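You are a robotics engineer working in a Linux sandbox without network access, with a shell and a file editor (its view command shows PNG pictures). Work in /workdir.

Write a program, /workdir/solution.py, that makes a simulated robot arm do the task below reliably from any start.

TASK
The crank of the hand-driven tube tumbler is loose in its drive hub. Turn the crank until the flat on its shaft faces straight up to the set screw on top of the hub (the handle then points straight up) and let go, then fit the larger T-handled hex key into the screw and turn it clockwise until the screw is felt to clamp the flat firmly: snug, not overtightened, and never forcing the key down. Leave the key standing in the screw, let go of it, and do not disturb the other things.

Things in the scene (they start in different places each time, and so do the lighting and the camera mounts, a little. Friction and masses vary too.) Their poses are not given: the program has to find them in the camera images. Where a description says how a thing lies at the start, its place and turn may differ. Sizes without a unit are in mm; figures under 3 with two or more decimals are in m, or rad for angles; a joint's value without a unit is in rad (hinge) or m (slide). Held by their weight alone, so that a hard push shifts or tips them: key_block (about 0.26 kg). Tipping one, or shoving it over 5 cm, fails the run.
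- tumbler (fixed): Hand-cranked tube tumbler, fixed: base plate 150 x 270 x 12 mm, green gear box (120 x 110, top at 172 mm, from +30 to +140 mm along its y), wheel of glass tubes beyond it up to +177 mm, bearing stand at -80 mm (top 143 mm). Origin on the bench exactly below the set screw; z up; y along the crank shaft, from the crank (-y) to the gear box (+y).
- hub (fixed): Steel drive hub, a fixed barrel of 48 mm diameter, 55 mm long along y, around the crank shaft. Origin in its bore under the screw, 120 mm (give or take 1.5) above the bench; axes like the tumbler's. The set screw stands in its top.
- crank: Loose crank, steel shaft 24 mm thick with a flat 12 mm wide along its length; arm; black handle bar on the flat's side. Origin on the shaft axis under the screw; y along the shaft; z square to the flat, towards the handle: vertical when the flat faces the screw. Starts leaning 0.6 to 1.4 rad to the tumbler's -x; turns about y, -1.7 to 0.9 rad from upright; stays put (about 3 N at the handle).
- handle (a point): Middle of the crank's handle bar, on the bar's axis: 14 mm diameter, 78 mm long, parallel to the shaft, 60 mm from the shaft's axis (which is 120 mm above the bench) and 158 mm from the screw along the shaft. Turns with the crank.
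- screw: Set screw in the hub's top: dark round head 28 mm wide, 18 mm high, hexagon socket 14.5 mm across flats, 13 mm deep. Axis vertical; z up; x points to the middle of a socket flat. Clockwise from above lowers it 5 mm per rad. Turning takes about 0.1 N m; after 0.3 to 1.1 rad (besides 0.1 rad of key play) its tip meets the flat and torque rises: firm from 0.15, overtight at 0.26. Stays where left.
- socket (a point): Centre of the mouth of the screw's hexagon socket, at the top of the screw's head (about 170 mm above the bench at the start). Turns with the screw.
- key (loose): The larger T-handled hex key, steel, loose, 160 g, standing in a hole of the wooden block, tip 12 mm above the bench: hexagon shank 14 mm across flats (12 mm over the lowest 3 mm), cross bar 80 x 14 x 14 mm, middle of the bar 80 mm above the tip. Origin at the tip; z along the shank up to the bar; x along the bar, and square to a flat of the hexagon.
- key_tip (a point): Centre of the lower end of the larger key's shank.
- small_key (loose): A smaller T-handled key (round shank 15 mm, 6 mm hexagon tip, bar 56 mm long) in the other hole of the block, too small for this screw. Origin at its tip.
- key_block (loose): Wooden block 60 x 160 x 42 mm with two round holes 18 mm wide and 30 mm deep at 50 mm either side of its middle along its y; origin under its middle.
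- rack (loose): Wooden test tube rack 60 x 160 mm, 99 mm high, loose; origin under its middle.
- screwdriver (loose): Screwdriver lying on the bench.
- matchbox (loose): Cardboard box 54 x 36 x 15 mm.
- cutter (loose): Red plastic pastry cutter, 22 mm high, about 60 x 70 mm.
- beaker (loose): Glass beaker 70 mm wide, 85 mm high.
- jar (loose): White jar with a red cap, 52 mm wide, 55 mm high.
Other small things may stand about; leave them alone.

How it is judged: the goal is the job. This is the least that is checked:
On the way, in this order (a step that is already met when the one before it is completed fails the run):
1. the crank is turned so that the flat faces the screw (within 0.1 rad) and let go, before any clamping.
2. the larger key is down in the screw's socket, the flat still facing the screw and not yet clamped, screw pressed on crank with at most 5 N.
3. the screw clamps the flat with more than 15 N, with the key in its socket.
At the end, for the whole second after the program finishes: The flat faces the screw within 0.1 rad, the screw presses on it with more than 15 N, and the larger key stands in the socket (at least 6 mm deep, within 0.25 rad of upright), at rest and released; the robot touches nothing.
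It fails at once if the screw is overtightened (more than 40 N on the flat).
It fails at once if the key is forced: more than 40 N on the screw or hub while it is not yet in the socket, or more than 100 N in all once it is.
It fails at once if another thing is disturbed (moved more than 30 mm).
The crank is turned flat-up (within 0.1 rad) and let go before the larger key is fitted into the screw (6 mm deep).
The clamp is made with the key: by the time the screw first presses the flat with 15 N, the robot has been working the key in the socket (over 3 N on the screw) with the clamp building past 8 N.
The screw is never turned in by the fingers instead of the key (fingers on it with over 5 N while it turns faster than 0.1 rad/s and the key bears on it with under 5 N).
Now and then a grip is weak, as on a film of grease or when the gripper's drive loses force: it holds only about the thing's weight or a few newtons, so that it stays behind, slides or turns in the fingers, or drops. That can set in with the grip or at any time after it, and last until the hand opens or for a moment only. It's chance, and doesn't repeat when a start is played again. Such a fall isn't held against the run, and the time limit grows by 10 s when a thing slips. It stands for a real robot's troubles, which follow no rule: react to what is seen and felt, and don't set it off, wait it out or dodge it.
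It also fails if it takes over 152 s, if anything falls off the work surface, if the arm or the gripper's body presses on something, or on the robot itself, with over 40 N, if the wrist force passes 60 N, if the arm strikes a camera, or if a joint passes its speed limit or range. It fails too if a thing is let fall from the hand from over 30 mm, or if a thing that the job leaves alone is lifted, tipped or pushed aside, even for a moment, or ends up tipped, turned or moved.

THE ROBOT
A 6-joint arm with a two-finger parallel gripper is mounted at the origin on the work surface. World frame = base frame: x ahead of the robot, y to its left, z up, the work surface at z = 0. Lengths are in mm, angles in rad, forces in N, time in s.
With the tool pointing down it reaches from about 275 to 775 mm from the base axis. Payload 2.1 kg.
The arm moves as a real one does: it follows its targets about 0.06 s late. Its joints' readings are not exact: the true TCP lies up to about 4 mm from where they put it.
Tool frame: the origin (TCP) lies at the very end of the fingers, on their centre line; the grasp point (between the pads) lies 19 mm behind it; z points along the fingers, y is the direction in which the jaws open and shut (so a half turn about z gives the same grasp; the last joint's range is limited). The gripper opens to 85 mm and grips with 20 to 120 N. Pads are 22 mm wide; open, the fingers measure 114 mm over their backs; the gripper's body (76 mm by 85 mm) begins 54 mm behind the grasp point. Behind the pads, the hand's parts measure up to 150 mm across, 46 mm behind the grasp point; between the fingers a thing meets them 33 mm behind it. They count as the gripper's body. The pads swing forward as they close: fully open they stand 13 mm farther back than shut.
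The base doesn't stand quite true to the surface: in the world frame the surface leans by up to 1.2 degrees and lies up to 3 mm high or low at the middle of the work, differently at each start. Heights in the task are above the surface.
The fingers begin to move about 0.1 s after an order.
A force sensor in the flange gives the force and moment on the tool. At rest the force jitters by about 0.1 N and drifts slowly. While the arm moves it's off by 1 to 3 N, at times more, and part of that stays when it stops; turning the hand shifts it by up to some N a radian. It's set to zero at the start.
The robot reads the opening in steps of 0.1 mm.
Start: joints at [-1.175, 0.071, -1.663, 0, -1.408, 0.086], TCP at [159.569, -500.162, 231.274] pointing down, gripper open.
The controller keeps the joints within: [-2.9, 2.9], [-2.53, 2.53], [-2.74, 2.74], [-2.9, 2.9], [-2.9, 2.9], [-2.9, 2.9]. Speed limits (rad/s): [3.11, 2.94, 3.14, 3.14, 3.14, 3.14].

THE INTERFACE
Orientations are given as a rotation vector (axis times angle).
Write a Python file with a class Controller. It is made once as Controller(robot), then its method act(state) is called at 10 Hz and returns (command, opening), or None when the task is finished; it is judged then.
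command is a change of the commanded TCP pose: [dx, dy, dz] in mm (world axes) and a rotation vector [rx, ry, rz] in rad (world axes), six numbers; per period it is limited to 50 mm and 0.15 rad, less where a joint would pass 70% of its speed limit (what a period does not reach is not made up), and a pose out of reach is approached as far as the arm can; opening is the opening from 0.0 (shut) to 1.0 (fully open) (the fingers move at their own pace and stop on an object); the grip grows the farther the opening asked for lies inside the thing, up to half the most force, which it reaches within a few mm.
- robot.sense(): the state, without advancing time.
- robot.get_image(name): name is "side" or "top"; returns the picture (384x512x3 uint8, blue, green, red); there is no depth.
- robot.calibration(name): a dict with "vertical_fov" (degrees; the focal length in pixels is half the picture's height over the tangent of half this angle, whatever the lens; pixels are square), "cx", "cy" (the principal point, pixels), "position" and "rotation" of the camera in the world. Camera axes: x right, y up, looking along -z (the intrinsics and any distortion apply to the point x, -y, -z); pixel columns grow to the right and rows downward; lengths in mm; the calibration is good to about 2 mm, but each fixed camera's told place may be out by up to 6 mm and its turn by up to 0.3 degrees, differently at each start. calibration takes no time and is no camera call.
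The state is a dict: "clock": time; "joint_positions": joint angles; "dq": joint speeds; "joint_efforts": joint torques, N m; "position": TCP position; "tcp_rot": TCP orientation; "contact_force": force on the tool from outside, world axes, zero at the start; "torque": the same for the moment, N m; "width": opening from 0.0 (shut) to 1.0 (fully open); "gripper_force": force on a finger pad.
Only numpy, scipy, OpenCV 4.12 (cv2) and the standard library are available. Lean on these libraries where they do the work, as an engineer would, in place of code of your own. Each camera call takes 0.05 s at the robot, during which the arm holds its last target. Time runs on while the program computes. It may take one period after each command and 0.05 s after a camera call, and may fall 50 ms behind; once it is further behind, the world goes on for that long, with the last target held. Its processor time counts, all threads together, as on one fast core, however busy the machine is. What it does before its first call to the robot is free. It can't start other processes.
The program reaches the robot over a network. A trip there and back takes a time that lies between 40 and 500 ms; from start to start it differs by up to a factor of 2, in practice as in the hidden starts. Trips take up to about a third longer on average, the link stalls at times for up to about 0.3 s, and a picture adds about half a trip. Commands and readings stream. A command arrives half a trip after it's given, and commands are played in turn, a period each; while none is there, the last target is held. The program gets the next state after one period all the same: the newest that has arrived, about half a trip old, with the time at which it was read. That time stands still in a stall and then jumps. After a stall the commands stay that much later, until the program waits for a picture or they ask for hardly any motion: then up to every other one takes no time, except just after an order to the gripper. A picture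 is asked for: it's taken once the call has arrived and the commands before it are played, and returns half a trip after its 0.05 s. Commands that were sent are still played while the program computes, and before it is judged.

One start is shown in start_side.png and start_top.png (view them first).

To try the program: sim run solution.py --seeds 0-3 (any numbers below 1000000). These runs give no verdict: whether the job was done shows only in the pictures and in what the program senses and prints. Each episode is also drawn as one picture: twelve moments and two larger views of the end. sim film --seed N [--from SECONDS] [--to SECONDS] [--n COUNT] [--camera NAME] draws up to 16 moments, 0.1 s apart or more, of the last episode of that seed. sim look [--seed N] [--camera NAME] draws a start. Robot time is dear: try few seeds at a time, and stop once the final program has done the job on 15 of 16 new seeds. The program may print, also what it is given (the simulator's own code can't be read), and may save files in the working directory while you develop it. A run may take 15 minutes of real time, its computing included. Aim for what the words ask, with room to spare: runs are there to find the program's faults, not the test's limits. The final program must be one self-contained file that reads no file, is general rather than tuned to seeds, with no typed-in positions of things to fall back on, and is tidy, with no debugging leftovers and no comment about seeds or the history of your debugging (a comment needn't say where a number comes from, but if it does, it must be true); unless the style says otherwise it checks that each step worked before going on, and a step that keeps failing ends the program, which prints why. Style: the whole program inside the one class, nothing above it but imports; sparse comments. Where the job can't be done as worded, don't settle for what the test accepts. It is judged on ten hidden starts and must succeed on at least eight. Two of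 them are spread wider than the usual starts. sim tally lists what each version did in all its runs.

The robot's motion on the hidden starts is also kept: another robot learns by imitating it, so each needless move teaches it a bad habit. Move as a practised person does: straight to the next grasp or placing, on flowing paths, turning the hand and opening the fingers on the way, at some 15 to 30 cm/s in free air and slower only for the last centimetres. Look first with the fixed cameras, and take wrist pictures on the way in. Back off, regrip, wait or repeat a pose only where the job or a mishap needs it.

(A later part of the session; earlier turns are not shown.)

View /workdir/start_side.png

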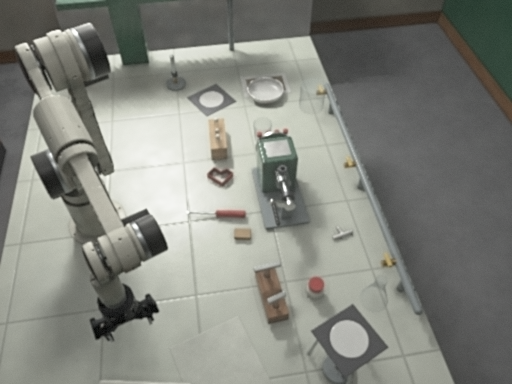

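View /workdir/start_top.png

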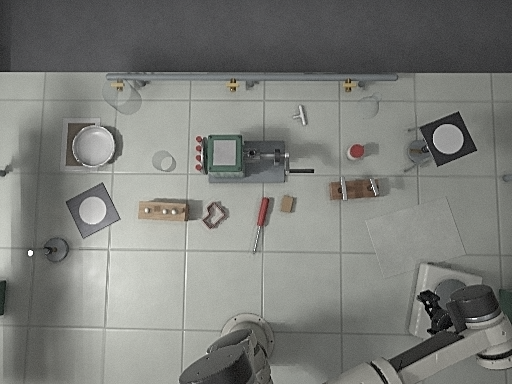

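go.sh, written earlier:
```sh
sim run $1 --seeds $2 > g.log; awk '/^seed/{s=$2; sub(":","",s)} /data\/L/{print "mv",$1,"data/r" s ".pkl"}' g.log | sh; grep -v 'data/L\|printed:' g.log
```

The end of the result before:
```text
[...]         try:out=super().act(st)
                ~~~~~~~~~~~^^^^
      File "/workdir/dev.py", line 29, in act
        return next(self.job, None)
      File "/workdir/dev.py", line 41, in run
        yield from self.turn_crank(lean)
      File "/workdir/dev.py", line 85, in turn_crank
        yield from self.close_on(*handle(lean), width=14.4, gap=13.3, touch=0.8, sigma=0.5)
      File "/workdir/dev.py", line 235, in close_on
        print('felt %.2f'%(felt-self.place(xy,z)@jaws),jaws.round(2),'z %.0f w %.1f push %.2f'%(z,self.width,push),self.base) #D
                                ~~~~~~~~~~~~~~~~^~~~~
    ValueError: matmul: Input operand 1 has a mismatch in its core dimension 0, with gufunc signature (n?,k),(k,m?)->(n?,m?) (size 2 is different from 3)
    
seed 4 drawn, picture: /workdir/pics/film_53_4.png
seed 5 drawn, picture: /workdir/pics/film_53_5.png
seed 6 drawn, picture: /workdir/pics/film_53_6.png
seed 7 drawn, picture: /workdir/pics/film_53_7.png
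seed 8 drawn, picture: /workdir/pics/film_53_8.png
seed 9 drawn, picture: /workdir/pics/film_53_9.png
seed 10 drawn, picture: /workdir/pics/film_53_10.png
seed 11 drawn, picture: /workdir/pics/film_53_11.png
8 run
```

```bash
cd /workdir; sed -i 's/self.place(xy,z)@jaws/self.place(xy,z)[:2]@jaws/' ctl.py; python3 mk.py; sh go.sh dev.py 4-7
```

```text
seed 4: ran (39.38 s, 0.37 s of it while the program computed)
  peaks : {'wrist_N': 15.82, 'joint_speed': 0.27}
    felt -0.82 [ 0.99 -0.17] z 166 w 15.4 push -2.70 [-4.  3.]
    felt 0.92 [-0.5   0.87] z 98 w 18.0 push 0.41 [-4.  3.]
    lean after 7.771561172376096e-16
    touch [ 0.2 -0.2 -0.6]
    r 1.9 mouth [-1.5 -0.4] -1.8
    turned 0.24
    seat [-1.3 -0.3 -9.3] depth 8.7
    Stopped: the screw does not tighten
seed 5: ran (49.58 s, 0.34 s of it while the program computed)
  peaks : {'wrist_N': 31.43, 'joint_speed': 0.28}
    felt -0.77 [ 1.  -0.1] z 133 w 14.1 push -3.63 [-1.   3.5]
    felt 0.32 [-0.66  0.75] z 98 w 16.7 push 0.73 [-1.   3.5]
    lean after -0.009999999999999232
    weak at grip
    touch [ 0.2 -0.1 -4.6]
    r 3.4 mouth [-1.8  2.5] -2.0
    turned 0.78
    seat [ -1.3   2.5 -17.6] depth 13.0
    Screw snug at 0.16 N m.
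    run 0.103 E 0.210 turn 0.82
seed 6: ran (48.73 s, 0.36 s of it while the program computed)
  peaks : {'wrist_N': 22.25, 'joint_speed': 0.29}
    felt -1.48 [ 1.   -0.05] z 160 w 16.7 push -2.04 None
    felt -0.13 [-0.31  0.95] z 98 w 15.5 push -0.62 None
    lean after -0.009999999999999232
    touch [ 0.1  0.  -4. ]
    r 2.9 mouth [-0.6  0.9] -1.1
    turned 0.61
    seat [ -0.2  -0.3 -14.2] depth 10.2
    Screw snug at 0.18 N m.
    run 0.085 E 0.225 turn 1.13
seed 7: ran (39.24 s, 0.35 s of it while the program computed)
  peaks : {'wrist_N': 20.51, 'joint_speed': 0.48}
    felt -1.47 [ 0.99 -0.11] z 163 w 16.7 push -1.76 [-1.5 -2.5]
    felt 0.02 [0.13 0.99] z 98 w 15.7 push 0.16 [-1.5 -2.5]
    lean after 7.771561172376096e-16
    touch [ 0.2  0.2 -1.2]
    r 2.7 mouth [0.6 0.4] -0.3
    turned 0.70
    seat [  1.8  -0.7 -11.4] depth 10.2
    Screw snug at 0.20 N m.
    run 0.100 E 0.224 turn 0.69
seed 4 drawn, picture: /workdir/pics/film_57_4.png
seed 5 drawn, picture: /workdir/pics/film_57_5.png
seed 6 drawn, picture: /workdir/pics/film_57_6.png
seed 7 drawn, picture: /workdir/pics/film_57_7.png
4 run
```

```bash
cd /workdir; python3 pl.py 5 close crank rel kclose; mv pics/p5.png pics/a.png; for i in 4 5; do python3 pl.py $i down search align sink turn open; done
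```

View /workdir/pics/p4.png

View /workdir/pics/p5.png

View /workdir/pics/a.png

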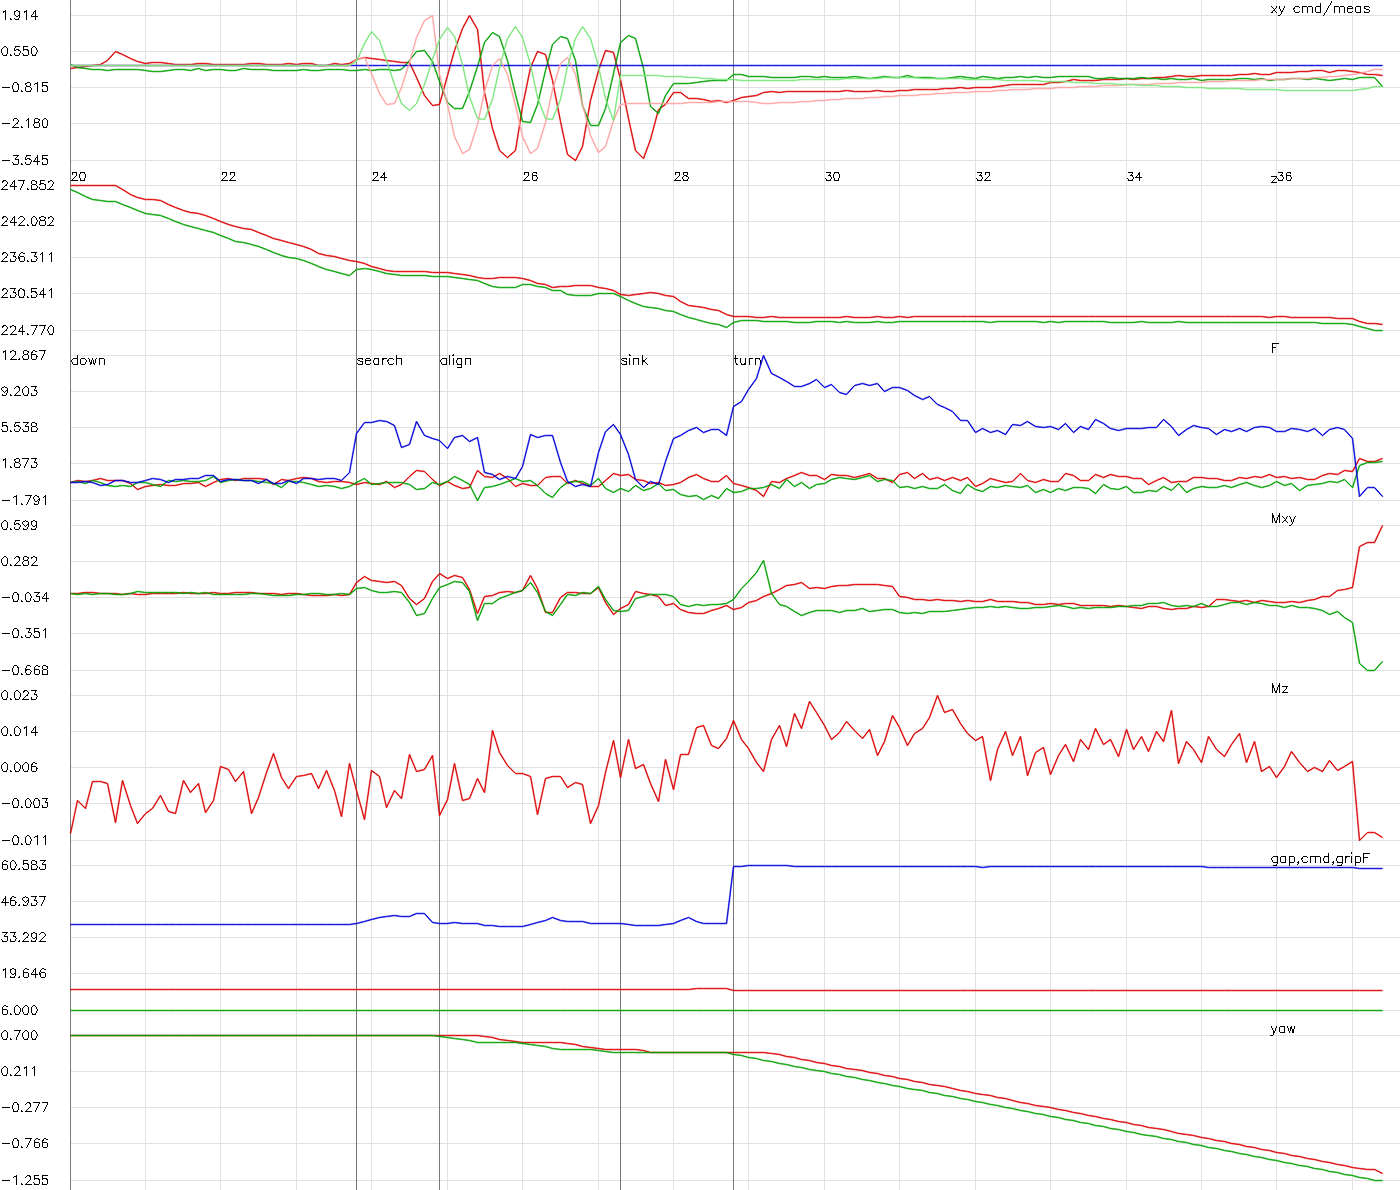

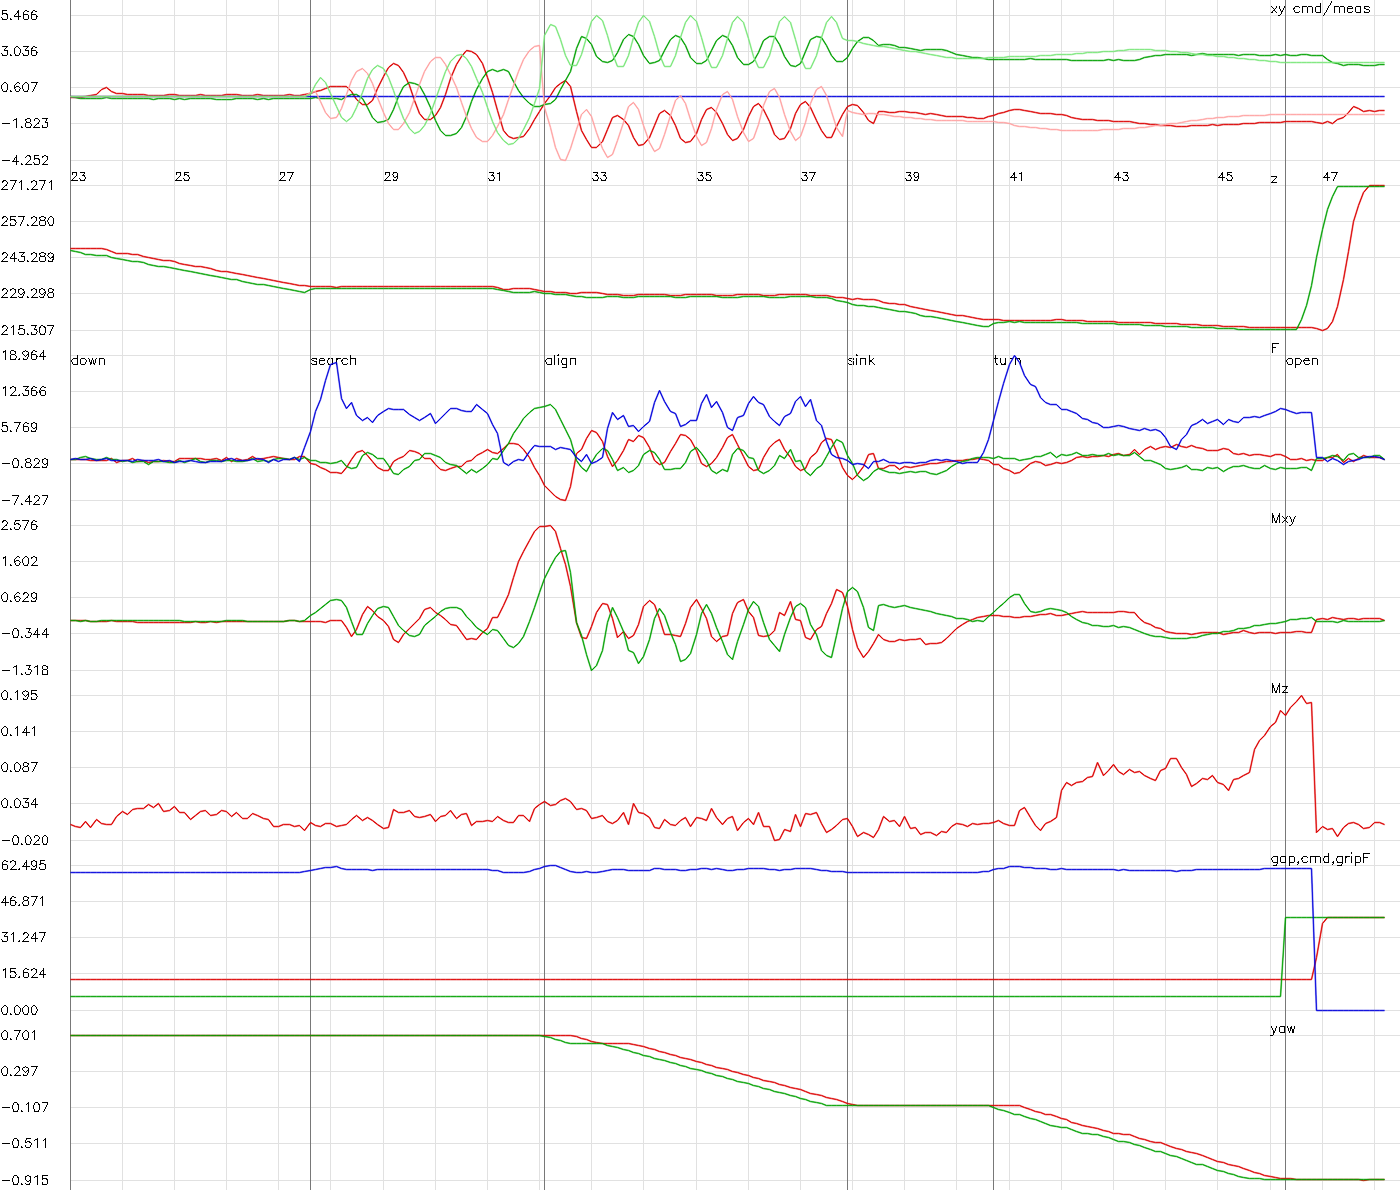

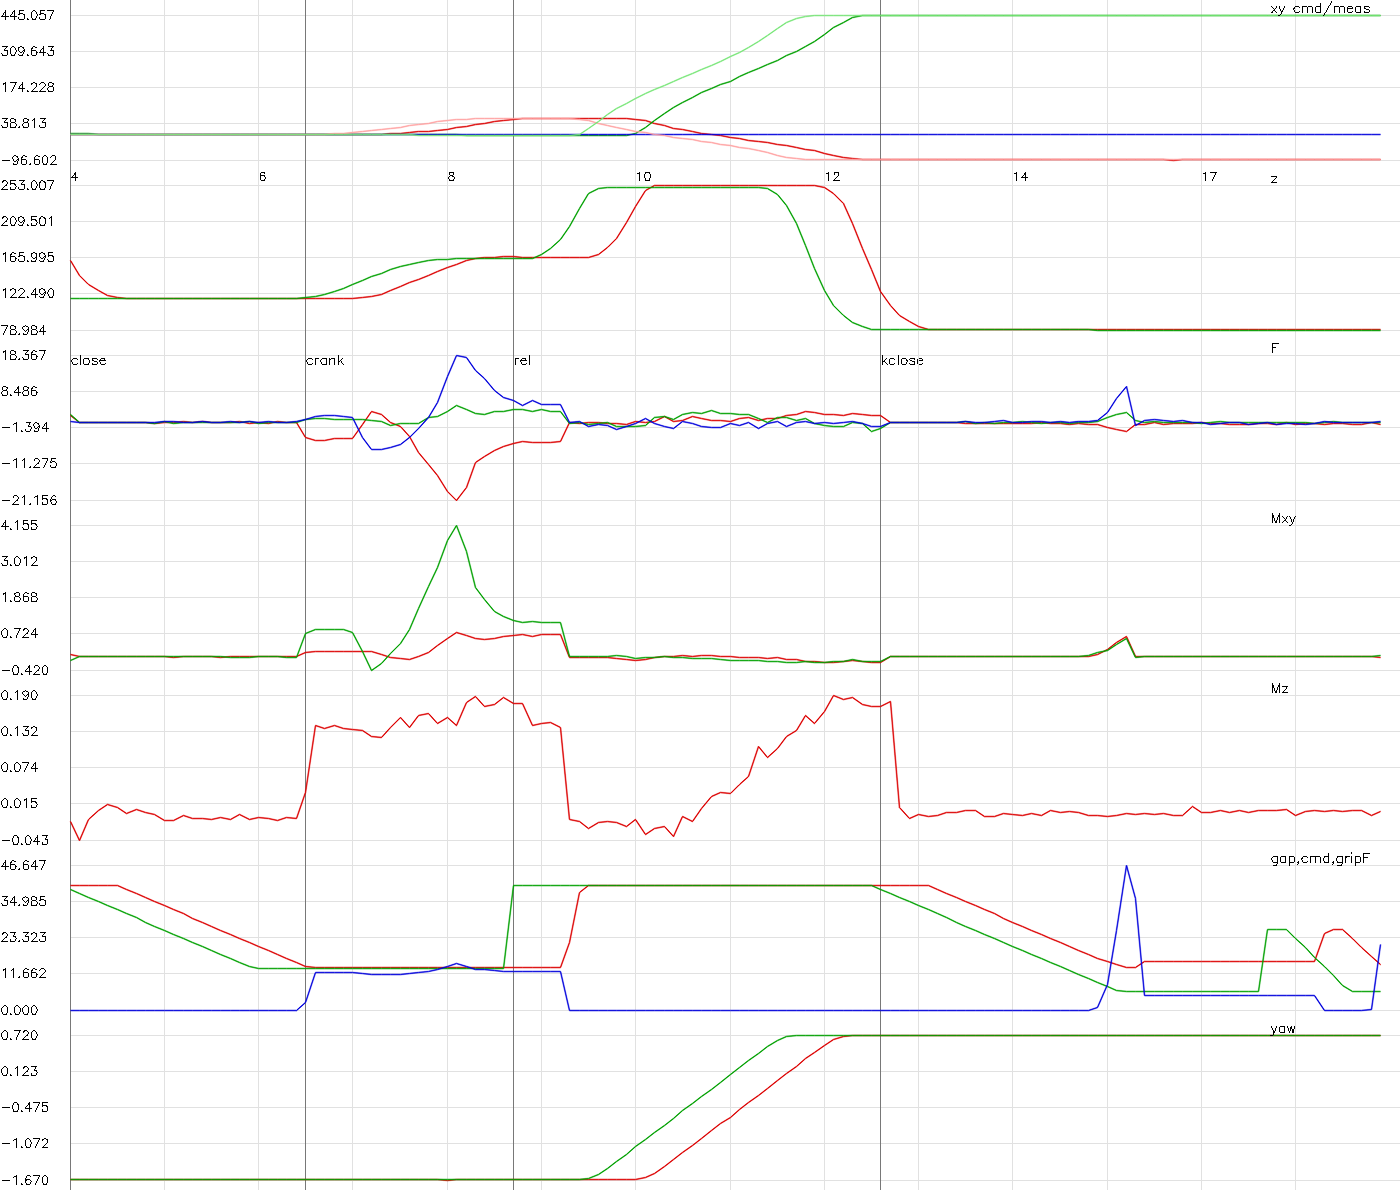

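```bash
cd /workdir; cp data/r4.pkl data/rgrease4.pkl; cat > gl.py <<'E'
import sys
from util import *
for s in sys.argv[1:]:
  log=L(s)[0];last=None;print('seed',s)
  on=False
  for l in log:
    on|=l['tag']=='kclose' and l['gripper_force']>5
    v=(l['width']*85,l['gripper_force'],l['tag'])
    if on and (last is None or abs(v[0]-last[0])>.25 or abs(v[1]-last[1])>4 or v[2]!=last[2]):print('%.1f'%l['clock'],'%.1f %.0f %s'%v,l['position'].round(),l['contact_force'].round(1));last=v
E
python3 gl.py 4 6
```

View /workdir/pics/film_57_6.png

```text
seed 4
15.1 15.5 6 kclose [342. 339.  79.] [-0.5  0.8  1.7]
15.2 14.5 22 kclose [342. 339.  79.] [-1.   1.1  5. ]
15.3 13.5 42 kclose [342. 339.  79.] [-1.1  1.9  6. ]
15.4 13.0 59 carry [342. 339.  79.] [-1.3  1.2  8.1]
16.1 13.5 39 carry [341. 339.  79.] [ 0.1 -0.1  3.8]
20.1 13.5 38 down [704. -25. 248.] [0. 0. 0.]
23.9 13.5 39 search [705. -25. 236.] [-0.2 -0.1  5. ]
25.0 13.7 39 align [703. -26. 234.] [-0.3 -0.3  4.2]
27.4 13.9 39 sink [704. -24. 230.] [ 0.7 -0.6  4.8]
28.9 13.4 60 turn [703. -26. 227.] [-0.1 -1.1  7.6]
seed 6
14.8 15.5 6 kclose [442. 427.  79.] [-0.1 -0.5  0.5]
14.9 14.5 22 kclose [442. 427.  79.] [-0.3 -0.6  2.8]
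15.0 13.7 42 kclose [443. 427.  80.] [ 0.  -1.6  6. ]
15.9 13.1 59 carry [443. 427.  80.] [ 0.2 -1.6  5.1]
20.0 13.0 59 down [520. -38. 248.] [0. 0. 0.]
25.6 13.0 59 search [520. -38. 232.] [-0.7  0.5  2.6]
28.7 13.0 60 align [521. -38. 231.] [-6.   1.9 10.8]
34.3 13.0 59 sink [520. -38. 227.] [-2.6  3.1  0. ]
36.8 13.0 60 turn [520. -38. 222.] [-1.2  0.6  6.3]
44.9 13.0 62 open [520. -39. 218.] [-2.8  2.   9. ]
45.6 25.0 0 open [520. -39. 217.] [ 0.1  1.1 -0.1]
45.7 38.6 0 open [520. -39. 217.] [ 0.3  0.9 -0.1]
45.8 40.0 0 open [519. -39. 217.] [ 0.1  1.  -0.6]
```

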